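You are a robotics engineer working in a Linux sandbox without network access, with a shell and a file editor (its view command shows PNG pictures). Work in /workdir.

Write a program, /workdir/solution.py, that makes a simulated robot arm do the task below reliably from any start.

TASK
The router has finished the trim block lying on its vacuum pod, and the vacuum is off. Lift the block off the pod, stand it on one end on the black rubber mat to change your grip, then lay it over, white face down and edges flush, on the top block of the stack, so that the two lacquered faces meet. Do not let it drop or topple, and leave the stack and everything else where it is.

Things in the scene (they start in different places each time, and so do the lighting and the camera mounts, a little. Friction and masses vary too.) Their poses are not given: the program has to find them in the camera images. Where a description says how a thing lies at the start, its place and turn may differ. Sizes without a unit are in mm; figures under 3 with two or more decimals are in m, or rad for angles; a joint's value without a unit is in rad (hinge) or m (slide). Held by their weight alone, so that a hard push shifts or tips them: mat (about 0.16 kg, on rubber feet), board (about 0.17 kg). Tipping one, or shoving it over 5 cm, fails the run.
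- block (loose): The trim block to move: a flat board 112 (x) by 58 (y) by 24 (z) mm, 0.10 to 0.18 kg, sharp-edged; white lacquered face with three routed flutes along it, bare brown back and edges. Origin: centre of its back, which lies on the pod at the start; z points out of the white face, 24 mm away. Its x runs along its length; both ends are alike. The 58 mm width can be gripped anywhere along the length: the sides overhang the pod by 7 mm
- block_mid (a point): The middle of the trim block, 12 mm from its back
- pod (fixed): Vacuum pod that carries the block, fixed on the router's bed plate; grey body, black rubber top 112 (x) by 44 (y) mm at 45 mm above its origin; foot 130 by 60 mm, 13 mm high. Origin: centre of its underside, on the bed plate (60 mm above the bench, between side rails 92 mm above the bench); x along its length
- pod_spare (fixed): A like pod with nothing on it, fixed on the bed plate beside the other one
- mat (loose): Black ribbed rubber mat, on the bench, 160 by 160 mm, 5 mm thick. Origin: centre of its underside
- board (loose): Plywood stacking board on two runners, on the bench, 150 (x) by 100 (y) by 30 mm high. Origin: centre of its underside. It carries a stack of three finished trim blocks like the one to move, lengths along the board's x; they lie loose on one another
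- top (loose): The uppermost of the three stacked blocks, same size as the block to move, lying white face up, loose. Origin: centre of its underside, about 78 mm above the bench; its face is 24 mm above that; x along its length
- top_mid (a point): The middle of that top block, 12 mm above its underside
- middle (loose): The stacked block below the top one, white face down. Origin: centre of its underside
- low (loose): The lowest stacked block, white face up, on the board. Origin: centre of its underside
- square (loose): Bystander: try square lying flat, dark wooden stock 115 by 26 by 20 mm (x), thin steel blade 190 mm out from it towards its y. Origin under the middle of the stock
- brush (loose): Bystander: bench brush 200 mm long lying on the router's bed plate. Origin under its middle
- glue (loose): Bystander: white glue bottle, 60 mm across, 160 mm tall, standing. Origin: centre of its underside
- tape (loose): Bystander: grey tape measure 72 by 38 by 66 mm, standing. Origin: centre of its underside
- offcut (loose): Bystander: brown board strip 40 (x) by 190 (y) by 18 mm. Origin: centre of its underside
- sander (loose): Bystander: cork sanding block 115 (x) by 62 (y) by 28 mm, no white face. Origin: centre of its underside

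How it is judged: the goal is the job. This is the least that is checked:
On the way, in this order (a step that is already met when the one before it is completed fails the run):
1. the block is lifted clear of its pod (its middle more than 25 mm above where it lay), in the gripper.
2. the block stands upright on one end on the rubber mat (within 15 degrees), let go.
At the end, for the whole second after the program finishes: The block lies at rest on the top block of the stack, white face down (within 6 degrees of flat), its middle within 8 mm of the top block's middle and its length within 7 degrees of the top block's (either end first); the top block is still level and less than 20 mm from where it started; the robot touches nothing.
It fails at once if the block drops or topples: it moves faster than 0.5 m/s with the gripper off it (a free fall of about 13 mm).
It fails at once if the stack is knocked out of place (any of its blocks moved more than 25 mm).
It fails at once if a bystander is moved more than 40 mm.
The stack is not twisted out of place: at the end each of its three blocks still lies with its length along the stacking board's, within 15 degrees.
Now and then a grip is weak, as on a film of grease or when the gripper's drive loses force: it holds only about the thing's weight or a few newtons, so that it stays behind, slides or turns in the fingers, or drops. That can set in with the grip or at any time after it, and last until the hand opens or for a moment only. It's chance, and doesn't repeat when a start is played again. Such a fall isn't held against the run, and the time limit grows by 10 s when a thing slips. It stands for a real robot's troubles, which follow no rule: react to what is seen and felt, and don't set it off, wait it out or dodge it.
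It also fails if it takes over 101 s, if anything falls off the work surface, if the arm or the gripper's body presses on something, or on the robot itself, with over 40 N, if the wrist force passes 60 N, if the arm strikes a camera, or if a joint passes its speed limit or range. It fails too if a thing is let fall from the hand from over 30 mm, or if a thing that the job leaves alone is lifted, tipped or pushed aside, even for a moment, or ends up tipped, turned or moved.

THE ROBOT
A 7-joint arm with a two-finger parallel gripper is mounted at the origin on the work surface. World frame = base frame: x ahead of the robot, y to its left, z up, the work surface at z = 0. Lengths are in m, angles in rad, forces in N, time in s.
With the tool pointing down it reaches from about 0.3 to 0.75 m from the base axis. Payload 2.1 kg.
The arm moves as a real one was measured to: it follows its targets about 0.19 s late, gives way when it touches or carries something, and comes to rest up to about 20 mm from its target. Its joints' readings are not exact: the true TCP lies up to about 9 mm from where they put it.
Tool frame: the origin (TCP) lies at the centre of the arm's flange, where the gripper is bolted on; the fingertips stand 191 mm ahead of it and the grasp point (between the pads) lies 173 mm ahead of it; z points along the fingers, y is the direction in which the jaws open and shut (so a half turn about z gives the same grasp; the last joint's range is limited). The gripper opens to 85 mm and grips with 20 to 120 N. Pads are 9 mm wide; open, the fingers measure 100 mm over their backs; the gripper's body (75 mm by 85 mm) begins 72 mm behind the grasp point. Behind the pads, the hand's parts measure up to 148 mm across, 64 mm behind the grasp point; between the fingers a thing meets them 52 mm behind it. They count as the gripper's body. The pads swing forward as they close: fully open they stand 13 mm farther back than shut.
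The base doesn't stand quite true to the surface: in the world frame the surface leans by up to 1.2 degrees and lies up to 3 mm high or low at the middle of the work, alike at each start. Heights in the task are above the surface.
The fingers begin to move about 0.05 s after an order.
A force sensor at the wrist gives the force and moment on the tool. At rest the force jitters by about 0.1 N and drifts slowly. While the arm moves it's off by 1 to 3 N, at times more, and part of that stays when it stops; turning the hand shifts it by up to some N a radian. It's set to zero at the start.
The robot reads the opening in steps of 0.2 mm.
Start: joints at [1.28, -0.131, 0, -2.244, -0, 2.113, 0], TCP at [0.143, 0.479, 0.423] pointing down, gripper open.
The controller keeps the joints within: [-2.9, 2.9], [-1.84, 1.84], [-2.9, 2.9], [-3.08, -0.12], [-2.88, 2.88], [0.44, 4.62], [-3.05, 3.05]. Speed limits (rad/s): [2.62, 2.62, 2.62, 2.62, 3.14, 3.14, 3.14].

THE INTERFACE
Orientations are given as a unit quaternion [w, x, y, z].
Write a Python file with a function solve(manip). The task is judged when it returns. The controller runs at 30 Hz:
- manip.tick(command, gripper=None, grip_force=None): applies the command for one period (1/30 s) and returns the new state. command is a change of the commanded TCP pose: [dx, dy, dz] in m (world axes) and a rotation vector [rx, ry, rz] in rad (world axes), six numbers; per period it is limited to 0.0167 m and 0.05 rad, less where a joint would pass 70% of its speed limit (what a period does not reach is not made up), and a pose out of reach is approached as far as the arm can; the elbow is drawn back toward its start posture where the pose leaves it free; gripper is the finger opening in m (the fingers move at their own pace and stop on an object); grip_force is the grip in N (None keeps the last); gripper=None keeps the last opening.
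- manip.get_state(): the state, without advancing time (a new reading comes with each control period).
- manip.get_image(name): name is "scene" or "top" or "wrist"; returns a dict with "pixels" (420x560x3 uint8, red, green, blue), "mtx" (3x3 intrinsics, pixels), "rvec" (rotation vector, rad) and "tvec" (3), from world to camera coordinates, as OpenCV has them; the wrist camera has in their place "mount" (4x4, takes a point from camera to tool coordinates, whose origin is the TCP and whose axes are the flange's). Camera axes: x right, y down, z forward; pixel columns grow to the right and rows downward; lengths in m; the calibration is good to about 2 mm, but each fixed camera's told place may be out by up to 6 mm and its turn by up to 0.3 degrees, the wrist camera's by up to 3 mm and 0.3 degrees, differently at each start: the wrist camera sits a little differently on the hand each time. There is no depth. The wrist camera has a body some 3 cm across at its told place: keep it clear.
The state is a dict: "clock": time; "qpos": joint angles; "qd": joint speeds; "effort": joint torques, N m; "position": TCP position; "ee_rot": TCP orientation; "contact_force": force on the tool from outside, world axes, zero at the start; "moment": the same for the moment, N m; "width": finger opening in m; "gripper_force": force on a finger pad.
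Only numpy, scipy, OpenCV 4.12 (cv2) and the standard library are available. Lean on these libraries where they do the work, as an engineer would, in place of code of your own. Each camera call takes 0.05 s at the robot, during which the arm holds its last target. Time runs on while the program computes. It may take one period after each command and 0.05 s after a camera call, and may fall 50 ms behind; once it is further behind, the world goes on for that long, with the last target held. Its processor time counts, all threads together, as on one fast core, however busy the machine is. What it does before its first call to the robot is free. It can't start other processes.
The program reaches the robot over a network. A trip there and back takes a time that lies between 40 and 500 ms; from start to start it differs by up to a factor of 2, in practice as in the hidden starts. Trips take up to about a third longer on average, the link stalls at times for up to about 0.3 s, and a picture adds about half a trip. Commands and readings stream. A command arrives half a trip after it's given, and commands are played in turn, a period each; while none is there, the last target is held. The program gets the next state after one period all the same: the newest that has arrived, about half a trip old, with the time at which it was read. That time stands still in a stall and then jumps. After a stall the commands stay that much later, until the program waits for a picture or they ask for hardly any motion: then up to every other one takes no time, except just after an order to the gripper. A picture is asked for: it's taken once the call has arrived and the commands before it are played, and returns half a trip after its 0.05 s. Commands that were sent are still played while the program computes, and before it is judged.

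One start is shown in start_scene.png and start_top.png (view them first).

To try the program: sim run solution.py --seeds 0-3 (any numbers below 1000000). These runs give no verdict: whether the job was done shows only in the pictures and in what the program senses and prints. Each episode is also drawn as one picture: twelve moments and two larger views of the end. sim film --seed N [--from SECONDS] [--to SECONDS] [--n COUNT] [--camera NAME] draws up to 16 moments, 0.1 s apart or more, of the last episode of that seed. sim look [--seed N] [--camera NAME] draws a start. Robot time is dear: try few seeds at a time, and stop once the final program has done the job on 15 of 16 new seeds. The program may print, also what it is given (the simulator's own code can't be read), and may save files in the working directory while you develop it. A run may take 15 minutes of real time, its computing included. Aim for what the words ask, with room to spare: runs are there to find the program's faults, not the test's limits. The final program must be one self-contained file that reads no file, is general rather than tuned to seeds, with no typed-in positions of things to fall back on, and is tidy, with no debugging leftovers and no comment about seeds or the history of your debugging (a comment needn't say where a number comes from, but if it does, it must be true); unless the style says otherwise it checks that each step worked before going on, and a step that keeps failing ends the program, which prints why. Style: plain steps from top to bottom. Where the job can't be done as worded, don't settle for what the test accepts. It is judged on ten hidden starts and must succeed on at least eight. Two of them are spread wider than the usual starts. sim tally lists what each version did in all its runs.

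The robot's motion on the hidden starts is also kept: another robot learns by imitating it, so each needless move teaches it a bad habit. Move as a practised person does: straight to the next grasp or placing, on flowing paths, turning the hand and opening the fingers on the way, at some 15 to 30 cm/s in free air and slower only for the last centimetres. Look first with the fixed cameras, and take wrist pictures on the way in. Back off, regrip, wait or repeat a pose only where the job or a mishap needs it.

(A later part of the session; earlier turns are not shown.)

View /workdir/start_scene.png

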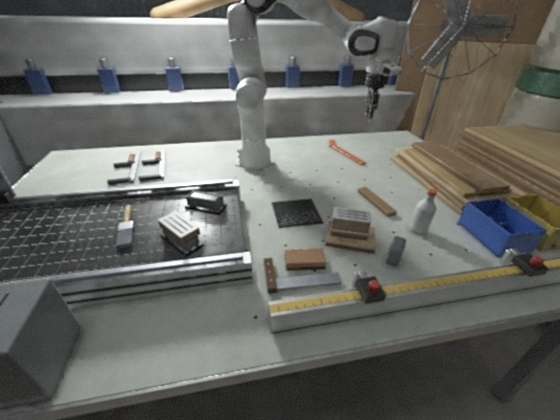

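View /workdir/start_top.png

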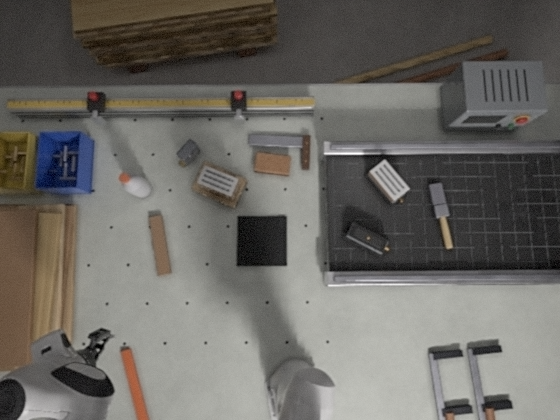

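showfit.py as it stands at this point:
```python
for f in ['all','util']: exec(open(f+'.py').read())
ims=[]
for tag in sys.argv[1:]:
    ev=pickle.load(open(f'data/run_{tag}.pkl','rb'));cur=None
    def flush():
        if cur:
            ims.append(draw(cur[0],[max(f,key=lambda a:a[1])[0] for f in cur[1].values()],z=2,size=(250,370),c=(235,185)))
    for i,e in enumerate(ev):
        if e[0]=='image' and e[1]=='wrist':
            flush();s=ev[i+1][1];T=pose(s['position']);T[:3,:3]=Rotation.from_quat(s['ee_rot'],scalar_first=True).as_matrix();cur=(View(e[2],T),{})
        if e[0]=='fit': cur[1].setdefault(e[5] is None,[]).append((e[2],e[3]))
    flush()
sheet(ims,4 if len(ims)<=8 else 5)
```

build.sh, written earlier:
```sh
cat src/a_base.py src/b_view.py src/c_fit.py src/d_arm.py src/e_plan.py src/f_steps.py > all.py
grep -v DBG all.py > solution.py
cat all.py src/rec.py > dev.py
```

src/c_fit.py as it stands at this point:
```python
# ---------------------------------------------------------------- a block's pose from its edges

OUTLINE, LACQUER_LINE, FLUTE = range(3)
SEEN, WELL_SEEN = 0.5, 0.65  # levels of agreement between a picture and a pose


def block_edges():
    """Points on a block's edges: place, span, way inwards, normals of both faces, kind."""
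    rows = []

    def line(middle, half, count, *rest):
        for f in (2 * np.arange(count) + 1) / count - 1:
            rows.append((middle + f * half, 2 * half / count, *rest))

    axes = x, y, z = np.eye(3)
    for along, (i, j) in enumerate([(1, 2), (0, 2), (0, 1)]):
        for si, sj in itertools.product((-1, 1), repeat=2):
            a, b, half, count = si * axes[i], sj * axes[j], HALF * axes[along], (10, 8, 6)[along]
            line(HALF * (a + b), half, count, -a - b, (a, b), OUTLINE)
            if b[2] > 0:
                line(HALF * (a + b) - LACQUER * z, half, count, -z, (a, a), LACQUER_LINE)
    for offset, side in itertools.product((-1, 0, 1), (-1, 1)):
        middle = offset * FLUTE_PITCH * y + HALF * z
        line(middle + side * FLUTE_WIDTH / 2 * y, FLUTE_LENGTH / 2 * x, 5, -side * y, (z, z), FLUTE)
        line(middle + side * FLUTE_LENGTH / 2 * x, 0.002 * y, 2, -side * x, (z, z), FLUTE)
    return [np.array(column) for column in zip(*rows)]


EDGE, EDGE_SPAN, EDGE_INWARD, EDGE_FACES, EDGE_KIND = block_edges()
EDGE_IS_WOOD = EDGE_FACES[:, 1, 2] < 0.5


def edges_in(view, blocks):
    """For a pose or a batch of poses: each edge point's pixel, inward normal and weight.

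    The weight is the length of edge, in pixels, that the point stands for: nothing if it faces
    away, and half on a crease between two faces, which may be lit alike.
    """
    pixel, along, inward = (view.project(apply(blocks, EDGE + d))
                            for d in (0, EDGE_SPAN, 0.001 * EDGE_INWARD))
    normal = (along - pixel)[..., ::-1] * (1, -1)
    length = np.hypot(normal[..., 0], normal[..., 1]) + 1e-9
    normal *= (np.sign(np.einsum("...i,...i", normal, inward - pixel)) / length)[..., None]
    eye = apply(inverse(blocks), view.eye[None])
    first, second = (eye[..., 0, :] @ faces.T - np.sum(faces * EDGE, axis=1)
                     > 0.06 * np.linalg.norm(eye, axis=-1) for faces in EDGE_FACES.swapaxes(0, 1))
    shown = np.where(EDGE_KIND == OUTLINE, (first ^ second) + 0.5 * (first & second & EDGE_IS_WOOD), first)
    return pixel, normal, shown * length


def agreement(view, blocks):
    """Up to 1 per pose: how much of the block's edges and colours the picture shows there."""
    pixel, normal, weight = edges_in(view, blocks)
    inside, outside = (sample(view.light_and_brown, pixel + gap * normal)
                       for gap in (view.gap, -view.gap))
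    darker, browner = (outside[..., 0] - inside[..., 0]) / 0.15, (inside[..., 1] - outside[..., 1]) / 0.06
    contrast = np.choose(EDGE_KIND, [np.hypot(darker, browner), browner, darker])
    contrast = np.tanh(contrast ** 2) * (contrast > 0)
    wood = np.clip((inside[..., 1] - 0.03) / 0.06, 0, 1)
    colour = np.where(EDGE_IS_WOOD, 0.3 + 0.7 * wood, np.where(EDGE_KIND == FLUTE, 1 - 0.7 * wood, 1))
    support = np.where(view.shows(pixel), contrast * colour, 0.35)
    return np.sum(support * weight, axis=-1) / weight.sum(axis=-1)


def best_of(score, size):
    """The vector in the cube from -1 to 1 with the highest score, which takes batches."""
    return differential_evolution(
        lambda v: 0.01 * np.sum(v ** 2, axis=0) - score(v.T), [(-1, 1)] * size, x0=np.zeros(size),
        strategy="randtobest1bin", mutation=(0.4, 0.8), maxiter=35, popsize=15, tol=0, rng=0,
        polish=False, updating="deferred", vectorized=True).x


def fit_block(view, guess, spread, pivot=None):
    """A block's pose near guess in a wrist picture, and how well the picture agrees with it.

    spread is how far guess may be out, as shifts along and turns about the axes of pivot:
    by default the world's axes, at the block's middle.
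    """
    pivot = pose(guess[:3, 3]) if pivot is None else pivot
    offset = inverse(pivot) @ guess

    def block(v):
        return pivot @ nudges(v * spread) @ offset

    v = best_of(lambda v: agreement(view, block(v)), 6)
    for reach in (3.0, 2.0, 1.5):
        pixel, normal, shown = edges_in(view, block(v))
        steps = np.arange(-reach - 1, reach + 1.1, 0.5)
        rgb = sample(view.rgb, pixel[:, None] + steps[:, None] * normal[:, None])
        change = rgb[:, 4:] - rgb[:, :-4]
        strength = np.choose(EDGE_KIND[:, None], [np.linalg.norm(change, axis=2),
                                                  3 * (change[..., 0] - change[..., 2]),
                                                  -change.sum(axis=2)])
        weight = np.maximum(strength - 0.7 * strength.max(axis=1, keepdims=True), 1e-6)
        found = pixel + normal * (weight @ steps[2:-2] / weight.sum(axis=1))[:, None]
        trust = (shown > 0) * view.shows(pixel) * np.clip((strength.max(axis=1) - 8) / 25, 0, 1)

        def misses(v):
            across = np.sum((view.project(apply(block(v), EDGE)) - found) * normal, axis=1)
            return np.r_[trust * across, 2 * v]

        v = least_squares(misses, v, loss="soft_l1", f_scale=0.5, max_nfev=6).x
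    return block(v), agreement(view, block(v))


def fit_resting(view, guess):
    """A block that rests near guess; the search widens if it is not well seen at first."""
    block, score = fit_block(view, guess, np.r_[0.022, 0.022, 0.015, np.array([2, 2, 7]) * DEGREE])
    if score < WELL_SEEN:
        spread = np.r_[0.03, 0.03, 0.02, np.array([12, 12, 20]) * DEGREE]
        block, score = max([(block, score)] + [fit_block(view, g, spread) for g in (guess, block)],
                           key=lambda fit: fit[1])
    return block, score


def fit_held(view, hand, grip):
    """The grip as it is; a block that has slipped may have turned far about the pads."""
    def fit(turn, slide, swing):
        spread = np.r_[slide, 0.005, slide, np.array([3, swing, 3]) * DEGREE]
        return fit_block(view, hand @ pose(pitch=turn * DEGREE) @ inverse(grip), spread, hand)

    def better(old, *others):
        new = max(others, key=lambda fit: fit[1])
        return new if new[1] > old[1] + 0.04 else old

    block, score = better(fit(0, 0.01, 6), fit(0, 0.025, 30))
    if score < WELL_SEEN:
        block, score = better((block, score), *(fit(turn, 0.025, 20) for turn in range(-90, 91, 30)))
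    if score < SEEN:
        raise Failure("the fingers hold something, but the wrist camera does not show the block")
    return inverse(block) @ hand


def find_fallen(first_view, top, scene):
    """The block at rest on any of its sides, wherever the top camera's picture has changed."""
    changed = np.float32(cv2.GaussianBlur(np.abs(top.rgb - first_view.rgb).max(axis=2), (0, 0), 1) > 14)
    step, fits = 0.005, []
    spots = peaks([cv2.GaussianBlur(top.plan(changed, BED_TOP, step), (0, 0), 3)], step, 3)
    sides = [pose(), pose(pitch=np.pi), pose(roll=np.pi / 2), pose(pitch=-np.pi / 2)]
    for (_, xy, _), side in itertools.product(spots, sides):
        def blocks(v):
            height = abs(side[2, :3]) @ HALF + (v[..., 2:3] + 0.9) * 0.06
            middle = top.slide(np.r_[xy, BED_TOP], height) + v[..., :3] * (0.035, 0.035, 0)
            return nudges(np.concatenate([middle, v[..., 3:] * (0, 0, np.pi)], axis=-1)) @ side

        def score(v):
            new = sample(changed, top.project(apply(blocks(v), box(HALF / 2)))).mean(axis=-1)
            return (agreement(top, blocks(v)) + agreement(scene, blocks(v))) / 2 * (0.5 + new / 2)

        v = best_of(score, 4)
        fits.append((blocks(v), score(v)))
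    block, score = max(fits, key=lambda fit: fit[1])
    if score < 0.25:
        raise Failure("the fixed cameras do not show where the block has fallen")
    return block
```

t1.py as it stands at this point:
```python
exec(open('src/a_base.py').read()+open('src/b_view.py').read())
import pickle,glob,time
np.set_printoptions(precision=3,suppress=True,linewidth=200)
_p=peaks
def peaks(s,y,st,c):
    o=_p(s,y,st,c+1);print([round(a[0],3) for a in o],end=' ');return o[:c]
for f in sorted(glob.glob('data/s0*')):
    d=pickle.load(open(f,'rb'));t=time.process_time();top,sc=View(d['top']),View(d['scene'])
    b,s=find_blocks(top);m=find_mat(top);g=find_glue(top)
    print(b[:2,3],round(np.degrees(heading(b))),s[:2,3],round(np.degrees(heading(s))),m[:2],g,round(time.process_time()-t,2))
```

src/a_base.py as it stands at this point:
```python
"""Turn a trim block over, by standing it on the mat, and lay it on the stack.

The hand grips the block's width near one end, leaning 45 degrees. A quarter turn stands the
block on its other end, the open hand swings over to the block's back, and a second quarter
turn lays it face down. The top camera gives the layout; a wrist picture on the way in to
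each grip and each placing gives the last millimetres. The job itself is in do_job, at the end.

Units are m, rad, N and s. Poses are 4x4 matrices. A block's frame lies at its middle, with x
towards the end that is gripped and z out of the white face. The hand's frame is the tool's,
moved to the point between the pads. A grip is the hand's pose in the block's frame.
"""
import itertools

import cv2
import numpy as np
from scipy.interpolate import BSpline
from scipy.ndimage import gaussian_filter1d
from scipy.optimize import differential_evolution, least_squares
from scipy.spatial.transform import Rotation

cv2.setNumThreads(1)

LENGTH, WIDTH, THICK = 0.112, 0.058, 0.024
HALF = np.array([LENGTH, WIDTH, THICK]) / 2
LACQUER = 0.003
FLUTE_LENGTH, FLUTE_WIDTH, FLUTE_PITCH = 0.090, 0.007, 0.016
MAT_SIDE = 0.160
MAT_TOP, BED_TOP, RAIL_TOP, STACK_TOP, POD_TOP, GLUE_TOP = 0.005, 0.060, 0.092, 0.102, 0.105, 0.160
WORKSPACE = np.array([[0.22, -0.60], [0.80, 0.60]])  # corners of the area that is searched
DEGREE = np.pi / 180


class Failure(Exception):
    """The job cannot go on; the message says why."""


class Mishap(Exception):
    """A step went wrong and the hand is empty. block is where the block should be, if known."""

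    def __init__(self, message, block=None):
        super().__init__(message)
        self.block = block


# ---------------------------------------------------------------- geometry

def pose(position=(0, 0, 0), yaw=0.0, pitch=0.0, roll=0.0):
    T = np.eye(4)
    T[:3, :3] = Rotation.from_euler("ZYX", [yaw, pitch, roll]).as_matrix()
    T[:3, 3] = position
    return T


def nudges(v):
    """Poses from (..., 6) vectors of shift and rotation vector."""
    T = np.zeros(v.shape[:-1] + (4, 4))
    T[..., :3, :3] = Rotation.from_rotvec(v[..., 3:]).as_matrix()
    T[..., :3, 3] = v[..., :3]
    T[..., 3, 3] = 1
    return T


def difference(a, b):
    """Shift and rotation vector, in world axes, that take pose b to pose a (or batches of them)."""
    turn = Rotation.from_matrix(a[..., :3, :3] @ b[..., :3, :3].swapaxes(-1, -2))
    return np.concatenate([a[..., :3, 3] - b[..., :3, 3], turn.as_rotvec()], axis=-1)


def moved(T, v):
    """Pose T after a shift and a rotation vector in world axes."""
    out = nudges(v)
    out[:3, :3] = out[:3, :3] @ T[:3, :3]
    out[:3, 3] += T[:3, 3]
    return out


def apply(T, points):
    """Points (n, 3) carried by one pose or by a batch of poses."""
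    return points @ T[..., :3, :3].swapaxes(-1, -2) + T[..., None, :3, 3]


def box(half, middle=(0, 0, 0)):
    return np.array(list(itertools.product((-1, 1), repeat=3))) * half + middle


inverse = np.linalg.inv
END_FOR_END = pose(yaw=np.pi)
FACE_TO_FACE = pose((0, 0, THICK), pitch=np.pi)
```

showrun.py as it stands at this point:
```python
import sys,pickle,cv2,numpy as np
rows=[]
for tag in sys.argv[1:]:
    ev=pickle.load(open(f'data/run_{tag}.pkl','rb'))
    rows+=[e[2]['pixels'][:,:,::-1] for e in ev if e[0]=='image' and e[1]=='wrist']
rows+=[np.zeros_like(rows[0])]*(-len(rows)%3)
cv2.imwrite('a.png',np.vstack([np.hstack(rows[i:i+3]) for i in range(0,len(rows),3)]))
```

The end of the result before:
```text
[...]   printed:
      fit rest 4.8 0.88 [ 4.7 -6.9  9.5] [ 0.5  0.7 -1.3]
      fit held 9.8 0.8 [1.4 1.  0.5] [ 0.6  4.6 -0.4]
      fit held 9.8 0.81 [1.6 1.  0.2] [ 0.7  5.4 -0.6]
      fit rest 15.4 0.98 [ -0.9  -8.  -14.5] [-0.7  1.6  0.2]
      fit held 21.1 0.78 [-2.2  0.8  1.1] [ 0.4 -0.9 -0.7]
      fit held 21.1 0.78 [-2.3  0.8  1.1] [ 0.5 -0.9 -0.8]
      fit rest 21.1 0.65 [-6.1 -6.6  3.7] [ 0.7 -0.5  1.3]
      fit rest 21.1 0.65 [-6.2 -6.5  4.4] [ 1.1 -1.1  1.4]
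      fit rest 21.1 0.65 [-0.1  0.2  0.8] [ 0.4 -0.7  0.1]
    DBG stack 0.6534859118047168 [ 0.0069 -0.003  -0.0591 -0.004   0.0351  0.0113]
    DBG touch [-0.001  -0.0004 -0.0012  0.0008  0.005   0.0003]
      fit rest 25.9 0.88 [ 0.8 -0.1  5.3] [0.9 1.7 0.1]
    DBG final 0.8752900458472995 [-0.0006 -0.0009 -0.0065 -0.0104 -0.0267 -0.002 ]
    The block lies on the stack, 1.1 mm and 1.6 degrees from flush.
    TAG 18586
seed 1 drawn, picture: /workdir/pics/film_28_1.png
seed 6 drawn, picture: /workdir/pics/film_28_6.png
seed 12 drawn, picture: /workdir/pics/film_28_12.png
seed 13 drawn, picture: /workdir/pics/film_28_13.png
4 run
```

```bash
cd /workdir; python3 - <<'E'
for f in ['all','util']: exec(open(f+'.py').read())
ev=pickle.load(open('data/run_27841.pkl','rb'))
for e in [e for e in ev if e[0]=='tick'][90::3]: print(round(e[4]['clock'],2),e[5],e[4]['qpos'],e[4]['contact_force'].round(1),e[4]['position'])
E
python3 showfit.py 53256 46578 18586; sim film --seed 12 --from 3.5 --n 8
```

View /workdir/pics/film_28_12.png

View /workdir/a.png

```text
3.79 [ 0.598 -0.096  0.196  0.748  0.719  0.   ] [ 0.543  0.306 -0.392 -1.822 -0.25   1.661 -0.626] [-2.1 -0.4  0.6] [0.571 0.075 0.359]
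3.89 [ 0.612 -0.113  0.191  0.731  0.741  0.   ] [ 0.501  0.374 -0.395 -1.744 -0.25   1.634 -0.655] [-1.4  1.3 -0.4] [0.59  0.056 0.354]
3.99 [ 0.623 -0.127  0.185  0.718  0.758  0.   ] [ 0.459  0.446 -0.397 -1.657 -0.25   1.603 -0.683] [1.3 2.5 2.1] [0.61  0.036 0.348]
4.1 [ 0.631 -0.137  0.18   0.709  0.77   0.   ] [ 0.41   0.53  -0.397 -1.551 -0.25   1.563 -0.714] [-0.7  2.6  1.6] [0.632 0.015 0.342]
4.18 [ 0.636 -0.143  0.175  0.704  0.778  0.   ] [ 0.372  0.6   -0.397 -1.458 -0.25   1.525 -0.737] [-1.4  1.5  0.9] [ 0.649 -0.002  0.337]
4.28 [ 0.638 -0.146  0.171  0.7    0.782  0.   ] [ 0.325  0.69  -0.397 -1.336 -0.248  1.469 -0.766] [-1.   1.9  2.2] [ 0.667 -0.022  0.329]
4.39 [ 0.64  -0.148  0.167  0.699  0.784  0.   ] [ 0.273  0.795 -0.396 -1.207 -0.238  1.4   -0.796] [0.9 2.  1.8] [ 0.681 -0.044  0.312]
4.5 [ 0.64  -0.149  0.164  0.698  0.785  0.   ] [ 0.222  0.905 -0.393 -1.084 -0.23   1.327 -0.822] [ 0.5 -0.1  2.5] [ 0.69  -0.064  0.285]
4.58 [ 0.64  -0.149  0.163  0.698  0.785 -0.   ] [ 0.186  0.994 -0.391 -0.994 -0.222  1.268 -0.84 ] [1.1 0.6 2.3] [ 0.692 -0.079  0.259]
picture: /workdir/pics/part_0_12.png
```

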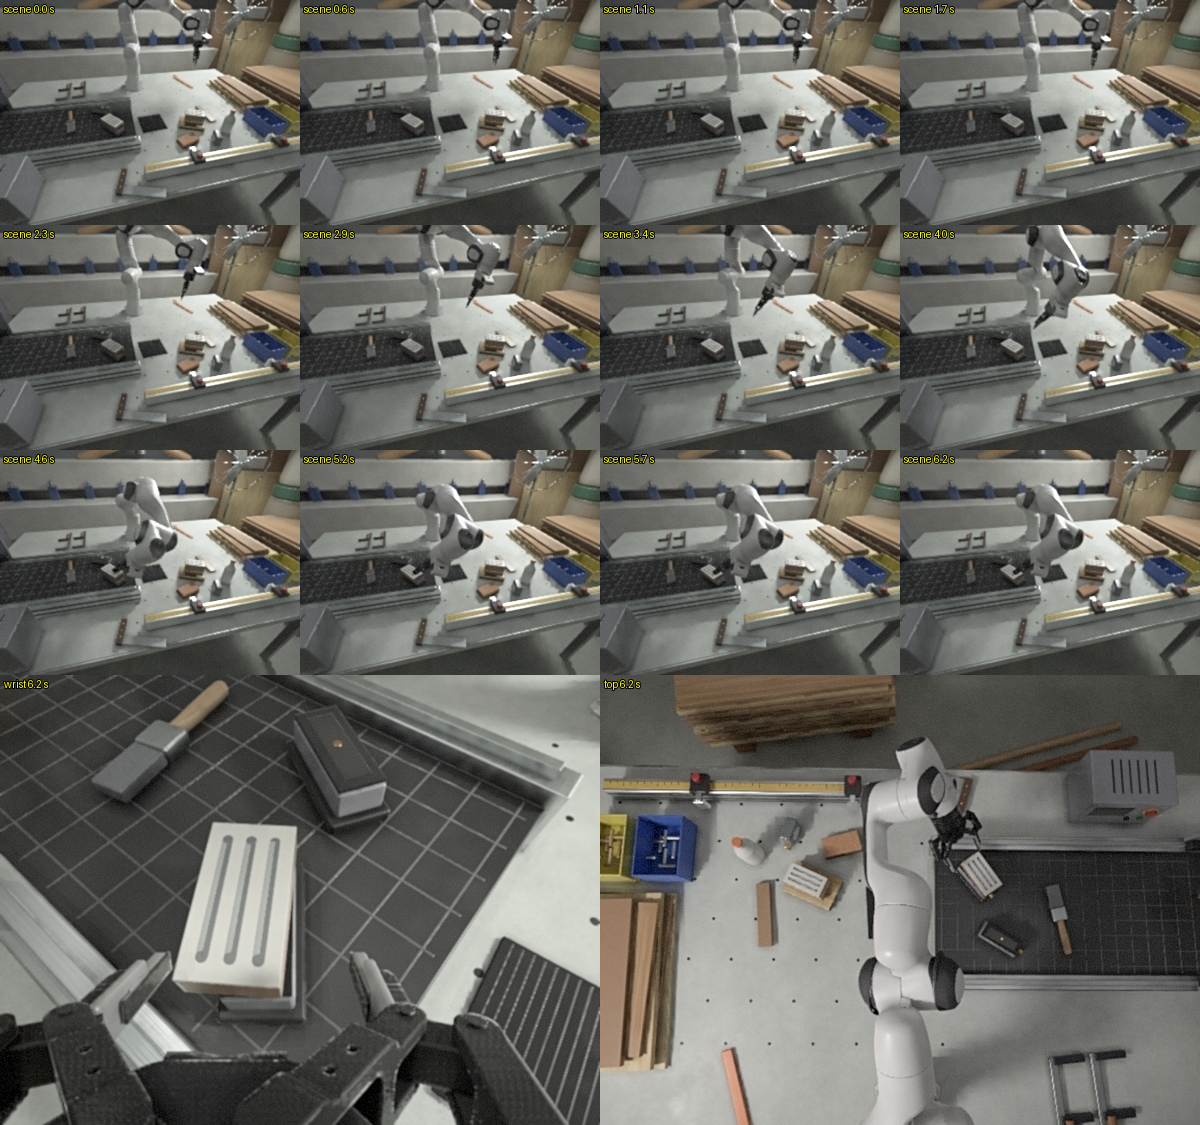

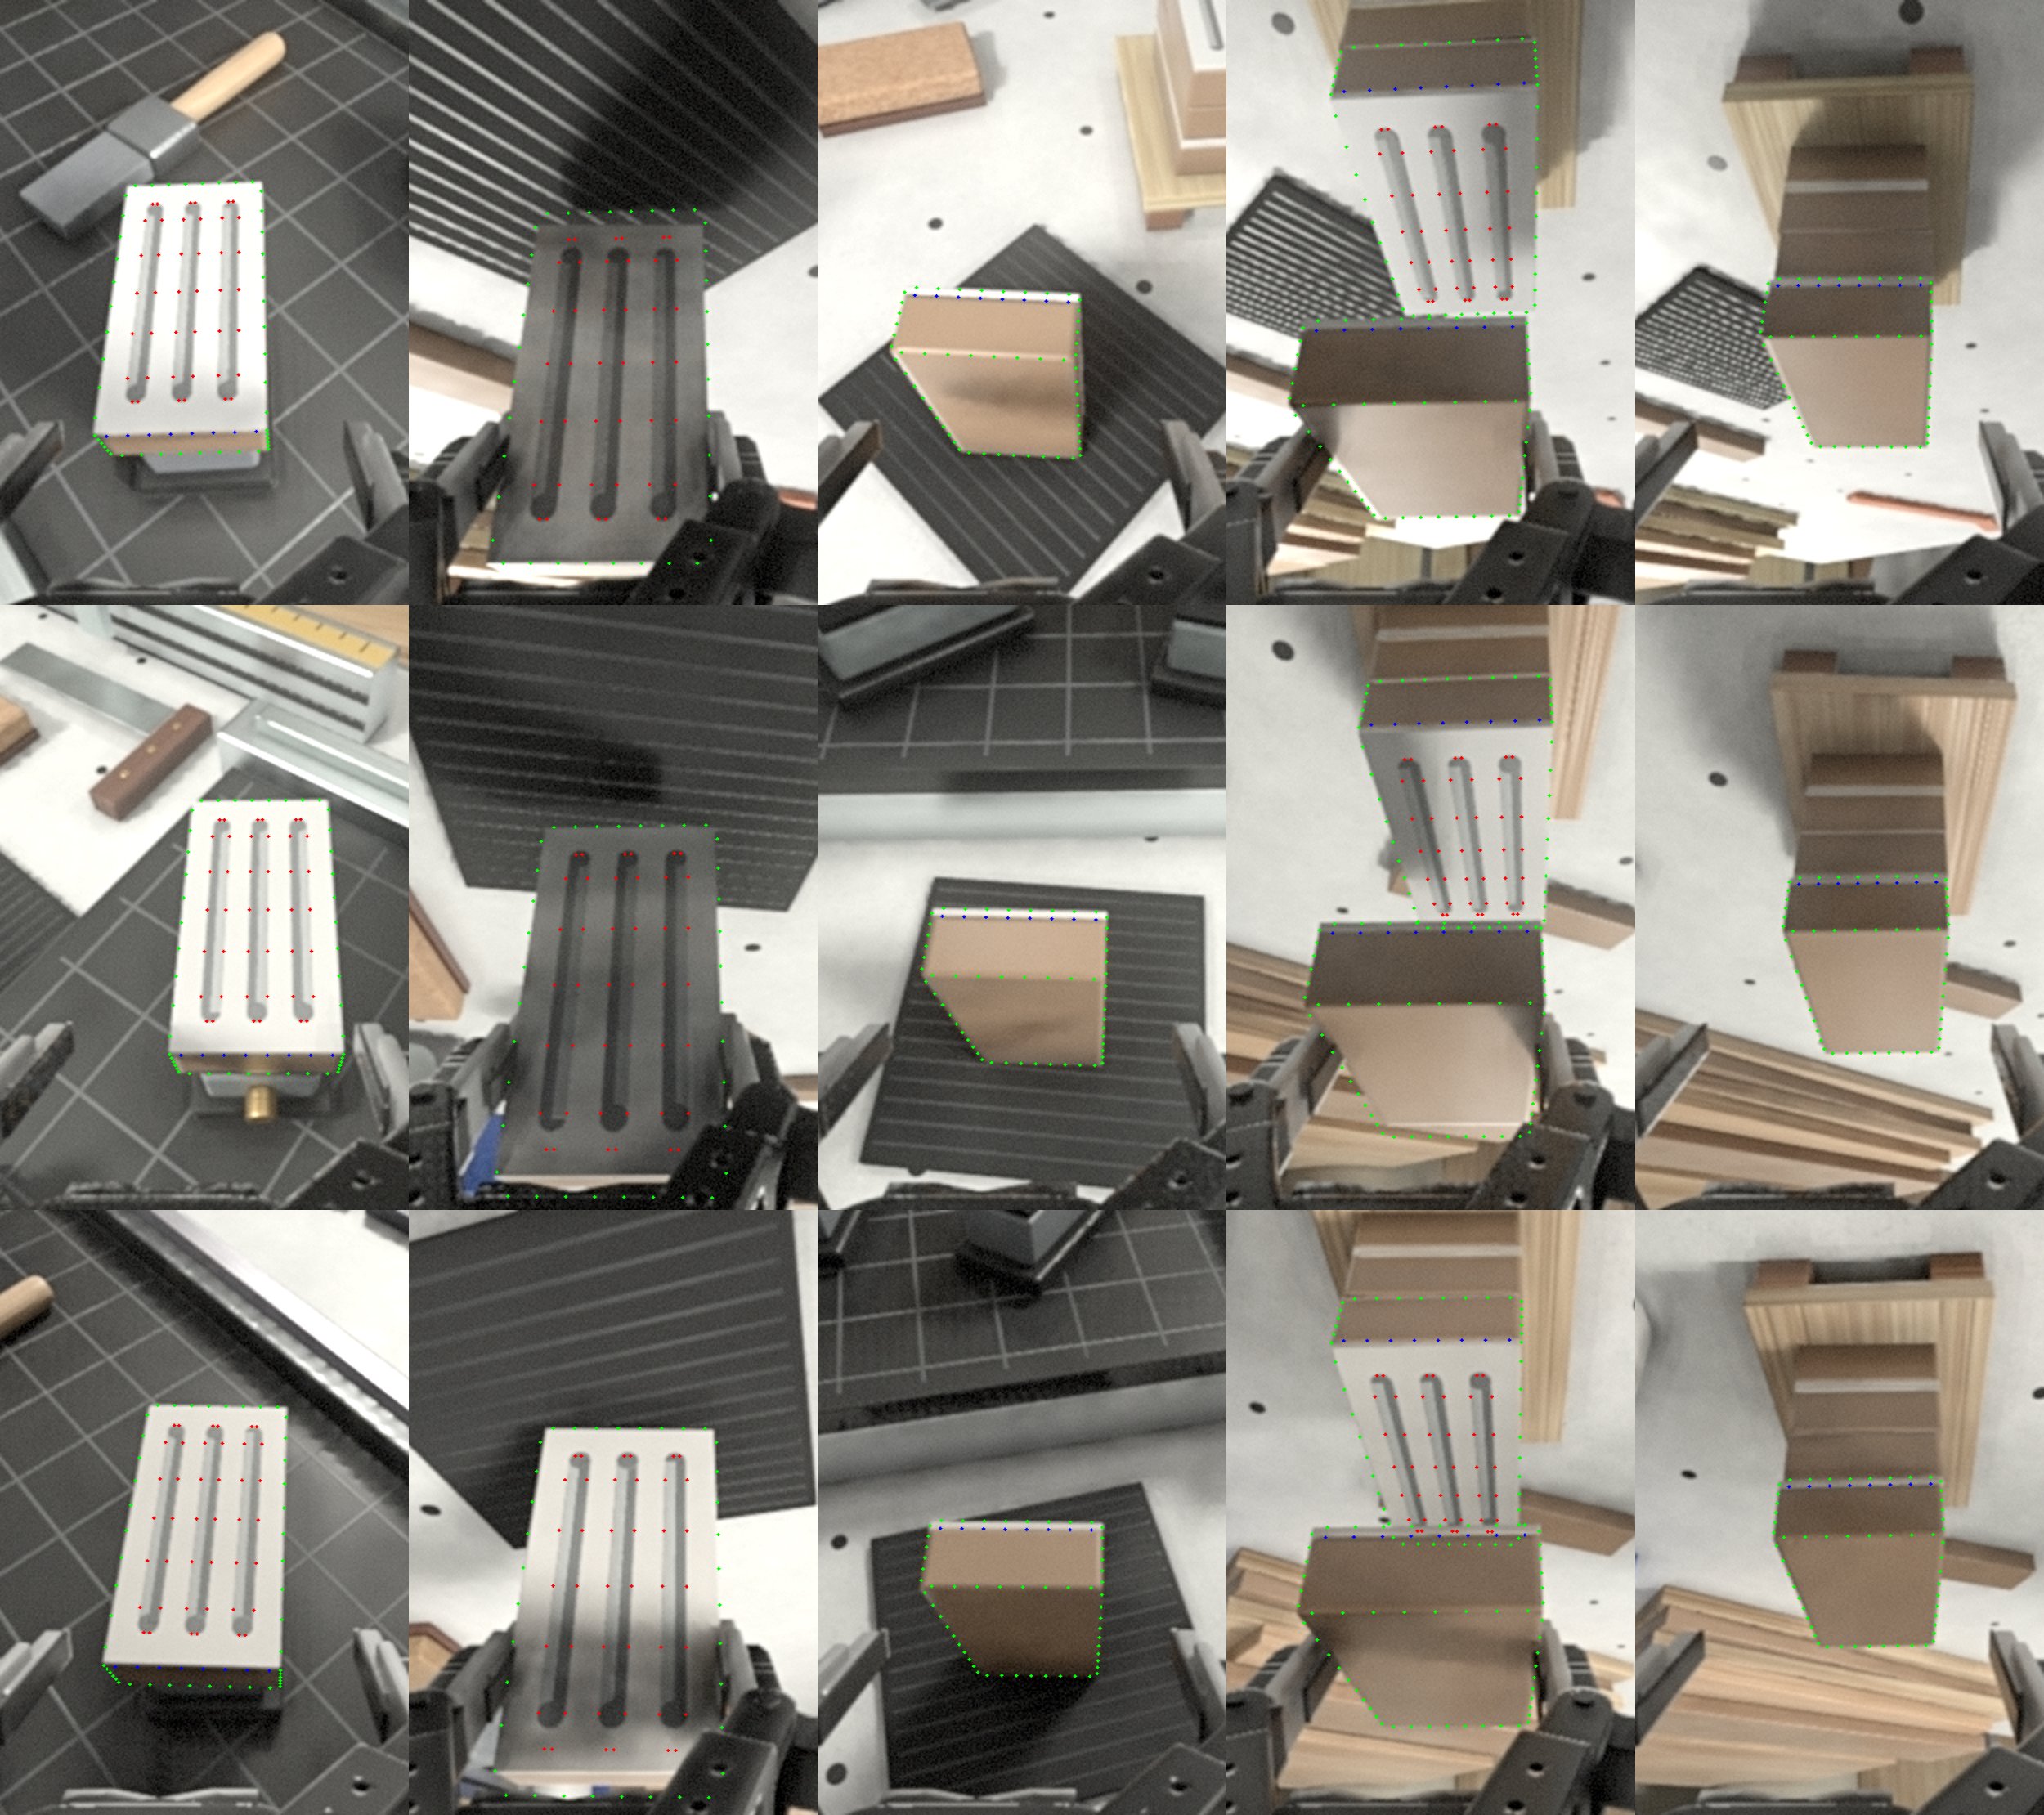

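```bash
cd /workdir; cp data/run_53256.pkl data/run_b1.pkl; cp data/run_46578.pkl data/run_b13.pkl; cp data/run_18586.pkl data/run_b6.pkl
python3 - <<'E'
s=open('src/c_fit.py').read()
a=s.index('OUTLINE, LACQUER_LINE');b=s.index('def best_of')
s=s[:a]+'''OUTLINE, LACQUER_LINE, FLUTE = range(3)
CHANCE, SEEN, WELL_SEEN = 0.35, 0.5, 0.62  # levels of agreement between a picture and a pose


def block_edges():
    """Points on a block's edges: place, span, way inwards, normals of both faces, kind, worth."""
    rows = []

    def line(middle, half, count, *rest):
        for f in (2 * np.arange(count) + 1) / count - 1:
            rows.append((middle + f * half, 2 * half / count, *rest))

    axes = x, y, z = np.eye(3)
    for along, (i, j) in enumerate([(1, 2), (0, 2), (0, 1)]):
        for si, sj in itertools.product((-1, 1), repeat=2):
            a, b, half, count = si * axes[i], sj * axes[j], HALF * axes[along], (10, 8, 6)[along]
            line(HALF * (a + b), half, count, -a - b, (a, b), OUTLINE, 1)
            if b[2] > 0:
                line(HALF * (a + b) - LACQUER * z, half, count, -z, (a, a), LACQUER_LINE, 1)
    for offset, side in itertools.product((-1, 0, 1), (-1, 1)):
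        middle = offset * FLUTE_PITCH * y + HALF * z
        line(middle + side * FLUTE_WIDTH / 2 * y, FLUTE_LENGTH / 2 * x, 5, -side * y, (z, z), FLUTE, 0.5)
        line(middle + side * FLUTE_LENGTH / 2 * x, 0.002 * y, 2, -side * x, (z, z), FLUTE, 5)
    return [np.array(column) for column in zip(*rows)]


EDGE, EDGE_SPAN, EDGE_INWARD, EDGE_FACES, EDGE_KIND, EDGE_WORTH = block_edges()
EDGE_IS_WOOD = EDGE_FACES[:, 1, 2] < 0.5


def edges_in(view, blocks):
    """For a pose or a batch of poses: each edge point's pixel, inward normal and weight.

    The weight goes by the length of edge that the point stands for in the picture: nothing
    if it faces away, and half on a crease between two faces, which may be lit alike.
    """
    pixel, along, inward = (view.project(apply(blocks, EDGE + d))
                            for d in (0, EDGE_SPAN, 0.001 * EDGE_INWARD))
    normal = (along - pixel)[..., ::-1] * (1, -1)
    length = np.hypot(normal[..., 0], normal[..., 1]) + 1e-9
    normal *= (np.sign(np.einsum("...i,...i", normal, inward - pixel)) / length)[..., None]
    eye = apply(inverse(blocks), view.eye[None])
    first, second = (eye[..., 0, :] @ faces.T - np.sum(faces * EDGE, axis=1)
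                     > 0.06 * np.linalg.norm(eye, axis=-1) for faces in EDGE_FACES.swapaxes(0, 1))
    shown = np.where(EDGE_KIND == OUTLINE, (first ^ second) + 0.5 * (first & second & EDGE_IS_WOOD), first)
    return pixel, normal, shown * length * EDGE_WORTH


def agreement(view, blocks):
    """Per pose: the share of the block's edges and colours that the picture shows there, and
    the weight of edge that this share is taken over."""
    pixel, normal, weight = edges_in(view, blocks)
    inside, outside = (sample(view.light_and_brown, pixel + gap * normal)
                       for gap in (view.gap, -view.gap))
    darker, browner = (outside[..., 0] - inside[..., 0]) / 0.15, (inside[..., 1] - outside[..., 1]) / 0.06
    contrast = np.choose(EDGE_KIND, [np.hypot(darker, browner), browner, darker])
    contrast = np.maximum(contrast, 0) ** 2
    wood = np.clip((inside[..., 1] - 0.03) / 0.06, 0, 1)
    colour = np.where(EDGE_IS_WOOD, 0.3 + 0.7 * wood, np.where(EDGE_KIND == FLUTE, 1 - 0.7 * wood, 1))
    support = np.where(view.shows(pixel), contrast / (contrast + 0.5) * colour, CHANCE)
    return np.average(support, axis=-1, weights=weight), weight.sum(axis=-1)


def evidence(view, blocks):
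    share, weight = agreement(view, blocks)
    return (share - CHANCE) * weight


'''+s[b:]
s=s.replace('lambda v: 0.01 * np.sum(v ** 2, axis=0) - score(v.T)','lambda v: -score(v.T)')
s=s.replace('v = best_of(lambda v: agreement(view, block(v)), 6)','v = best_of(lambda v: evidence(view, block(v)) - 6 * np.sum(v ** 2, axis=1), 6)')
s=s.replace('return block(v), agreement(view, block(v))','return block(v), agreement(view, block(v))[0]')
s=s.replace('(agreement(top, blocks(v)) + agreement(scene, blocks(v)))','(agreement(top, blocks(v))[0] + agreement(scene, blocks(v))[0])')
s=s.replace('fit(0, 0.01, 6)','fit(0, 0.01, 3)').replace('np.r_[0.022, 0.022, 0.015,','np.r_[0.027, 0.027, 0.016,')
s=s.replace('''    """A block that rests near guess; the search widens if it is not well seen at first."""
''','''    """A block that rests near guess; the search widens if it is not well seen at first."""
    guess = levelled(guess)
''')
open('src/c_fit.py','w').write(s)
s=open('src/a_base.py').read()
s=s.replace('''def apply(''','''def levelled(T):
    """Pose T, tilted so that its most nearly vertical axis is vertical."""
    axis = T[:3, np.argmax(abs(T[2, :3]))]
    return moved(T, np.r_[0, 0, 0, Rotation.align_vectors([0, 0, np.sign(axis[2])], axis)[0].as_rotvec()])


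def apply(''')
open('src/a_base.py','w').write(s)
E
sh build.sh
cat > t8.py <<'E'
for f in ['all','util']: exec(open(f+'.py').read())
from multiprocessing import Pool
def cases(tag):
    ev=pickle.load(open(f'data/run_{tag}.pkl','rb'));V=wrist_views(tag)[1];k=-1;seen=set();out=[]
    for e in ev:
        if e[0]=='image' and e[1]=='wrist':k+=1
        if e[0]=='fit' and (k,e[5] is None) not in seen: seen.add((k,e[5] is None));out.append((k,V[k],e))
    return out
def run(tag):
    rng=np.random.default_rng(0);ims={};txt=''
    for k,(v,h),e in cases(tag):
        held=e[5] is not None
        if held:
            def f(g): gr=fit_held(v,h,inverse(g)@h);T=h@inverse(gr);return T,agreement(v,T)[0]
        else: f=lambda g:fit_resting(v,g)
        T,s=f(e[1]);r=[]
        for _ in range(N):
            g=h@nudges(rng.uniform(-1,1,6)*np.r_[.006,.003,.006,np.array([1,2,1])*DEGREE])@inverse(h)@T if held else moved(T,rng.uniform(-1,1,6)*np.r_[.022,.022,.012,0,0,4*DEGREE])
            try:o=f(g);r.append(np.r_[rel(T,o[0]),o[1]])
            except Failure:r.append(np.ones(7)*99)
        r=np.array(r);txt+=f'{tag} {k} {"held" if held else "rest"} {rel(e[1],T)} {s:.2f}  dev {abs(r[:,:6]).max(0)} {r[:,6].min():.2f} bad {(abs(r[:,:3]).max(1)>3).sum()}\n'
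        ims.setdefault(k,(v,[]))[1].append(T)
        if held: v.hide(apply(T,box(HALF+.002)))
    for v,_ in ims.values(): v.unhidden[:]=1
    return txt,[draw(v,Ts,z=2,size=(200,370),c=(235,185)) for v,Ts in ims.values()]
N=int(sys.argv[1])
with Pool(4) as P: o=P.map(run,sys.argv[2:])
print(''.join(t for t,_ in o));sheet(sum((i for _,i in o),[])[:15],5)
E
export OMP_NUM_THREADS=1 OPENBLAS_NUM_THREADS=1; python3 t8.py 12 b1 b13 b6 a0
```

View /workdir/a.png

```text
b1 0 rest [ -5.3 -19.4  10.1   0.4   0.9   2.6] 0.89  dev [0. 0. 0. 0. 0. 0.] 0.89 bad 0
b1 1 held [-4.4 -1.8 -3.1  2.2  5.6 -0.3] 0.75  dev [0.2 0.3 0.4 1.  0.6 0.1] 0.75 bad 0
b1 2 rest [  4.8  -8.7 -10.7  -3.2   0.9  -0.4] 0.85  dev [0.2 0.  0.1 0.1 0.  0.1] 0.84 bad 0
b1 3 held [-4.5 -2.5  1.6  1.2 -1.1 -0.3] 0.71  dev [0.1 0.1 0.  0.2 0.  0.1] 0.71 bad 0
b1 3 rest [-18.1   2.3   3.6  -0.1  -0.3   2.8] 0.65  dev [0.3 0.1 0.2 0.2 0.1 0. ] 0.65 bad 0
b1 4 rest [ 2.   1.2  2.  -1.5  1.1 -0.7] 0.81  dev [0.1 0.  0.1 0.  0.  0. ] 0.81 bad 0
b13 0 rest [ 5.8  4.5  3.1  0.4 -0.9  0.5] 0.86  dev [0. 0. 0. 0. 0. 0.] 0.86 bad 0
b13 1 held [-0.8  1.4 -0.9  1.   1.   0.1] 0.75  dev [0.1 0.1 0.2 0.4 0.2 0.1] 0.74 bad 0
b13 2 rest [  2.7  -7.8 -12.6  -1.9   2.8  -0.4] 0.90  dev [0.1 0.  0.  0.  0.  0. ] 0.90 bad 0
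b13 3 held [-5.   1.6  1.3  0.5 -2.5 -0.8] 0.71  dev [0.1 0.2 2.1 0.2 2.2 0.2] 0.71 bad 0
b13 3 rest [-6.6  4.9  2.7  0.7 -0.7  3.3] 0.64  dev [0.4 0.1 0.3 0.2 0.5 0.1] 0.62 bad 0
b13 4 rest [ 1.5  1.   4.1  0.5  2.2 -0. ] 0.83  dev [0.1 0.  0.  0.  0.  0. ] 0.83 bad 0
b6 0 rest [ 4.7 -6.9  9.5  0.5  0.7 -1.3] 0.87  dev [0.  0.  0.1 0.  0.  0. ] 0.87 bad 0
b6 1 held [-2.9  0.5 -1.6 -0.5  0.6 -0. ] 0.74  dev [0.  0.  0.1 0.2 0.1 0. ] 0.73 bad 0
b6 2 rest [ -0.9  -8.  -14.5  -0.7   1.6   0.2] 0.92  dev [0.1 0.  0.  0.  0.  0. ] 0.92 bad 0
b6 3 held [-2.2  0.8  1.1  0.4 -0.9 -0.7] 0.71  dev [0.1 0.2 0.1 0.2 0.1 0.2] 0.71 bad 0
b6 3 rest [-6.2 -6.4  4.5  1.2 -1.3  1.4] 0.60  dev [0.1 0.2 0.8 0.5 0.7 0.2] 0.60 bad 0
b6 4 rest [ 0.8 -0.1  5.3  1.1  1.7  0.2] 0.81  dev [0.1 0.  0.  0.  0.  0. ] 0.81 bad 0
a0 0 rest [-1.8 -5.9  9.1  0.1  0.7 -0.6] 0.89  dev [0.  0.  0.1 0.  0.  0. ] 0.89 bad 0
a0 1 held [-1.1  0.4 -4.5 -0.2  0.1  0.4] 0.71  dev [0.1 0.1 0.3 0.2 0.3 0. ] 0.71 bad 0
a0 2 rest [ 3.6 -7.9 -3.9  0.4  1.2 -0. ] 0.84  dev [0.1 0.  0.  0.1 0.  0. ] 0.84 bad 0
a0 3 held [-1.5  2.3 -3.  -0.6 -1.7 -2.4] 0.74  dev [0.1 0.2 0.1 0.2 0.1 0.2] 0.73 bad 0
a0 3 rest [-1.6  2.1  3.  -0.6  0.9  2.1] 0.64  dev [1.6 0.2 0.8 0.6 2.  0.2] 0.62 bad 0
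a0 4 rest [ 1.1  0.6  2.2 -0.3  0.1  0. ] 0.82  dev [0.1 0.  0.  0.  0.  0. ] 0.82 bad 0
```

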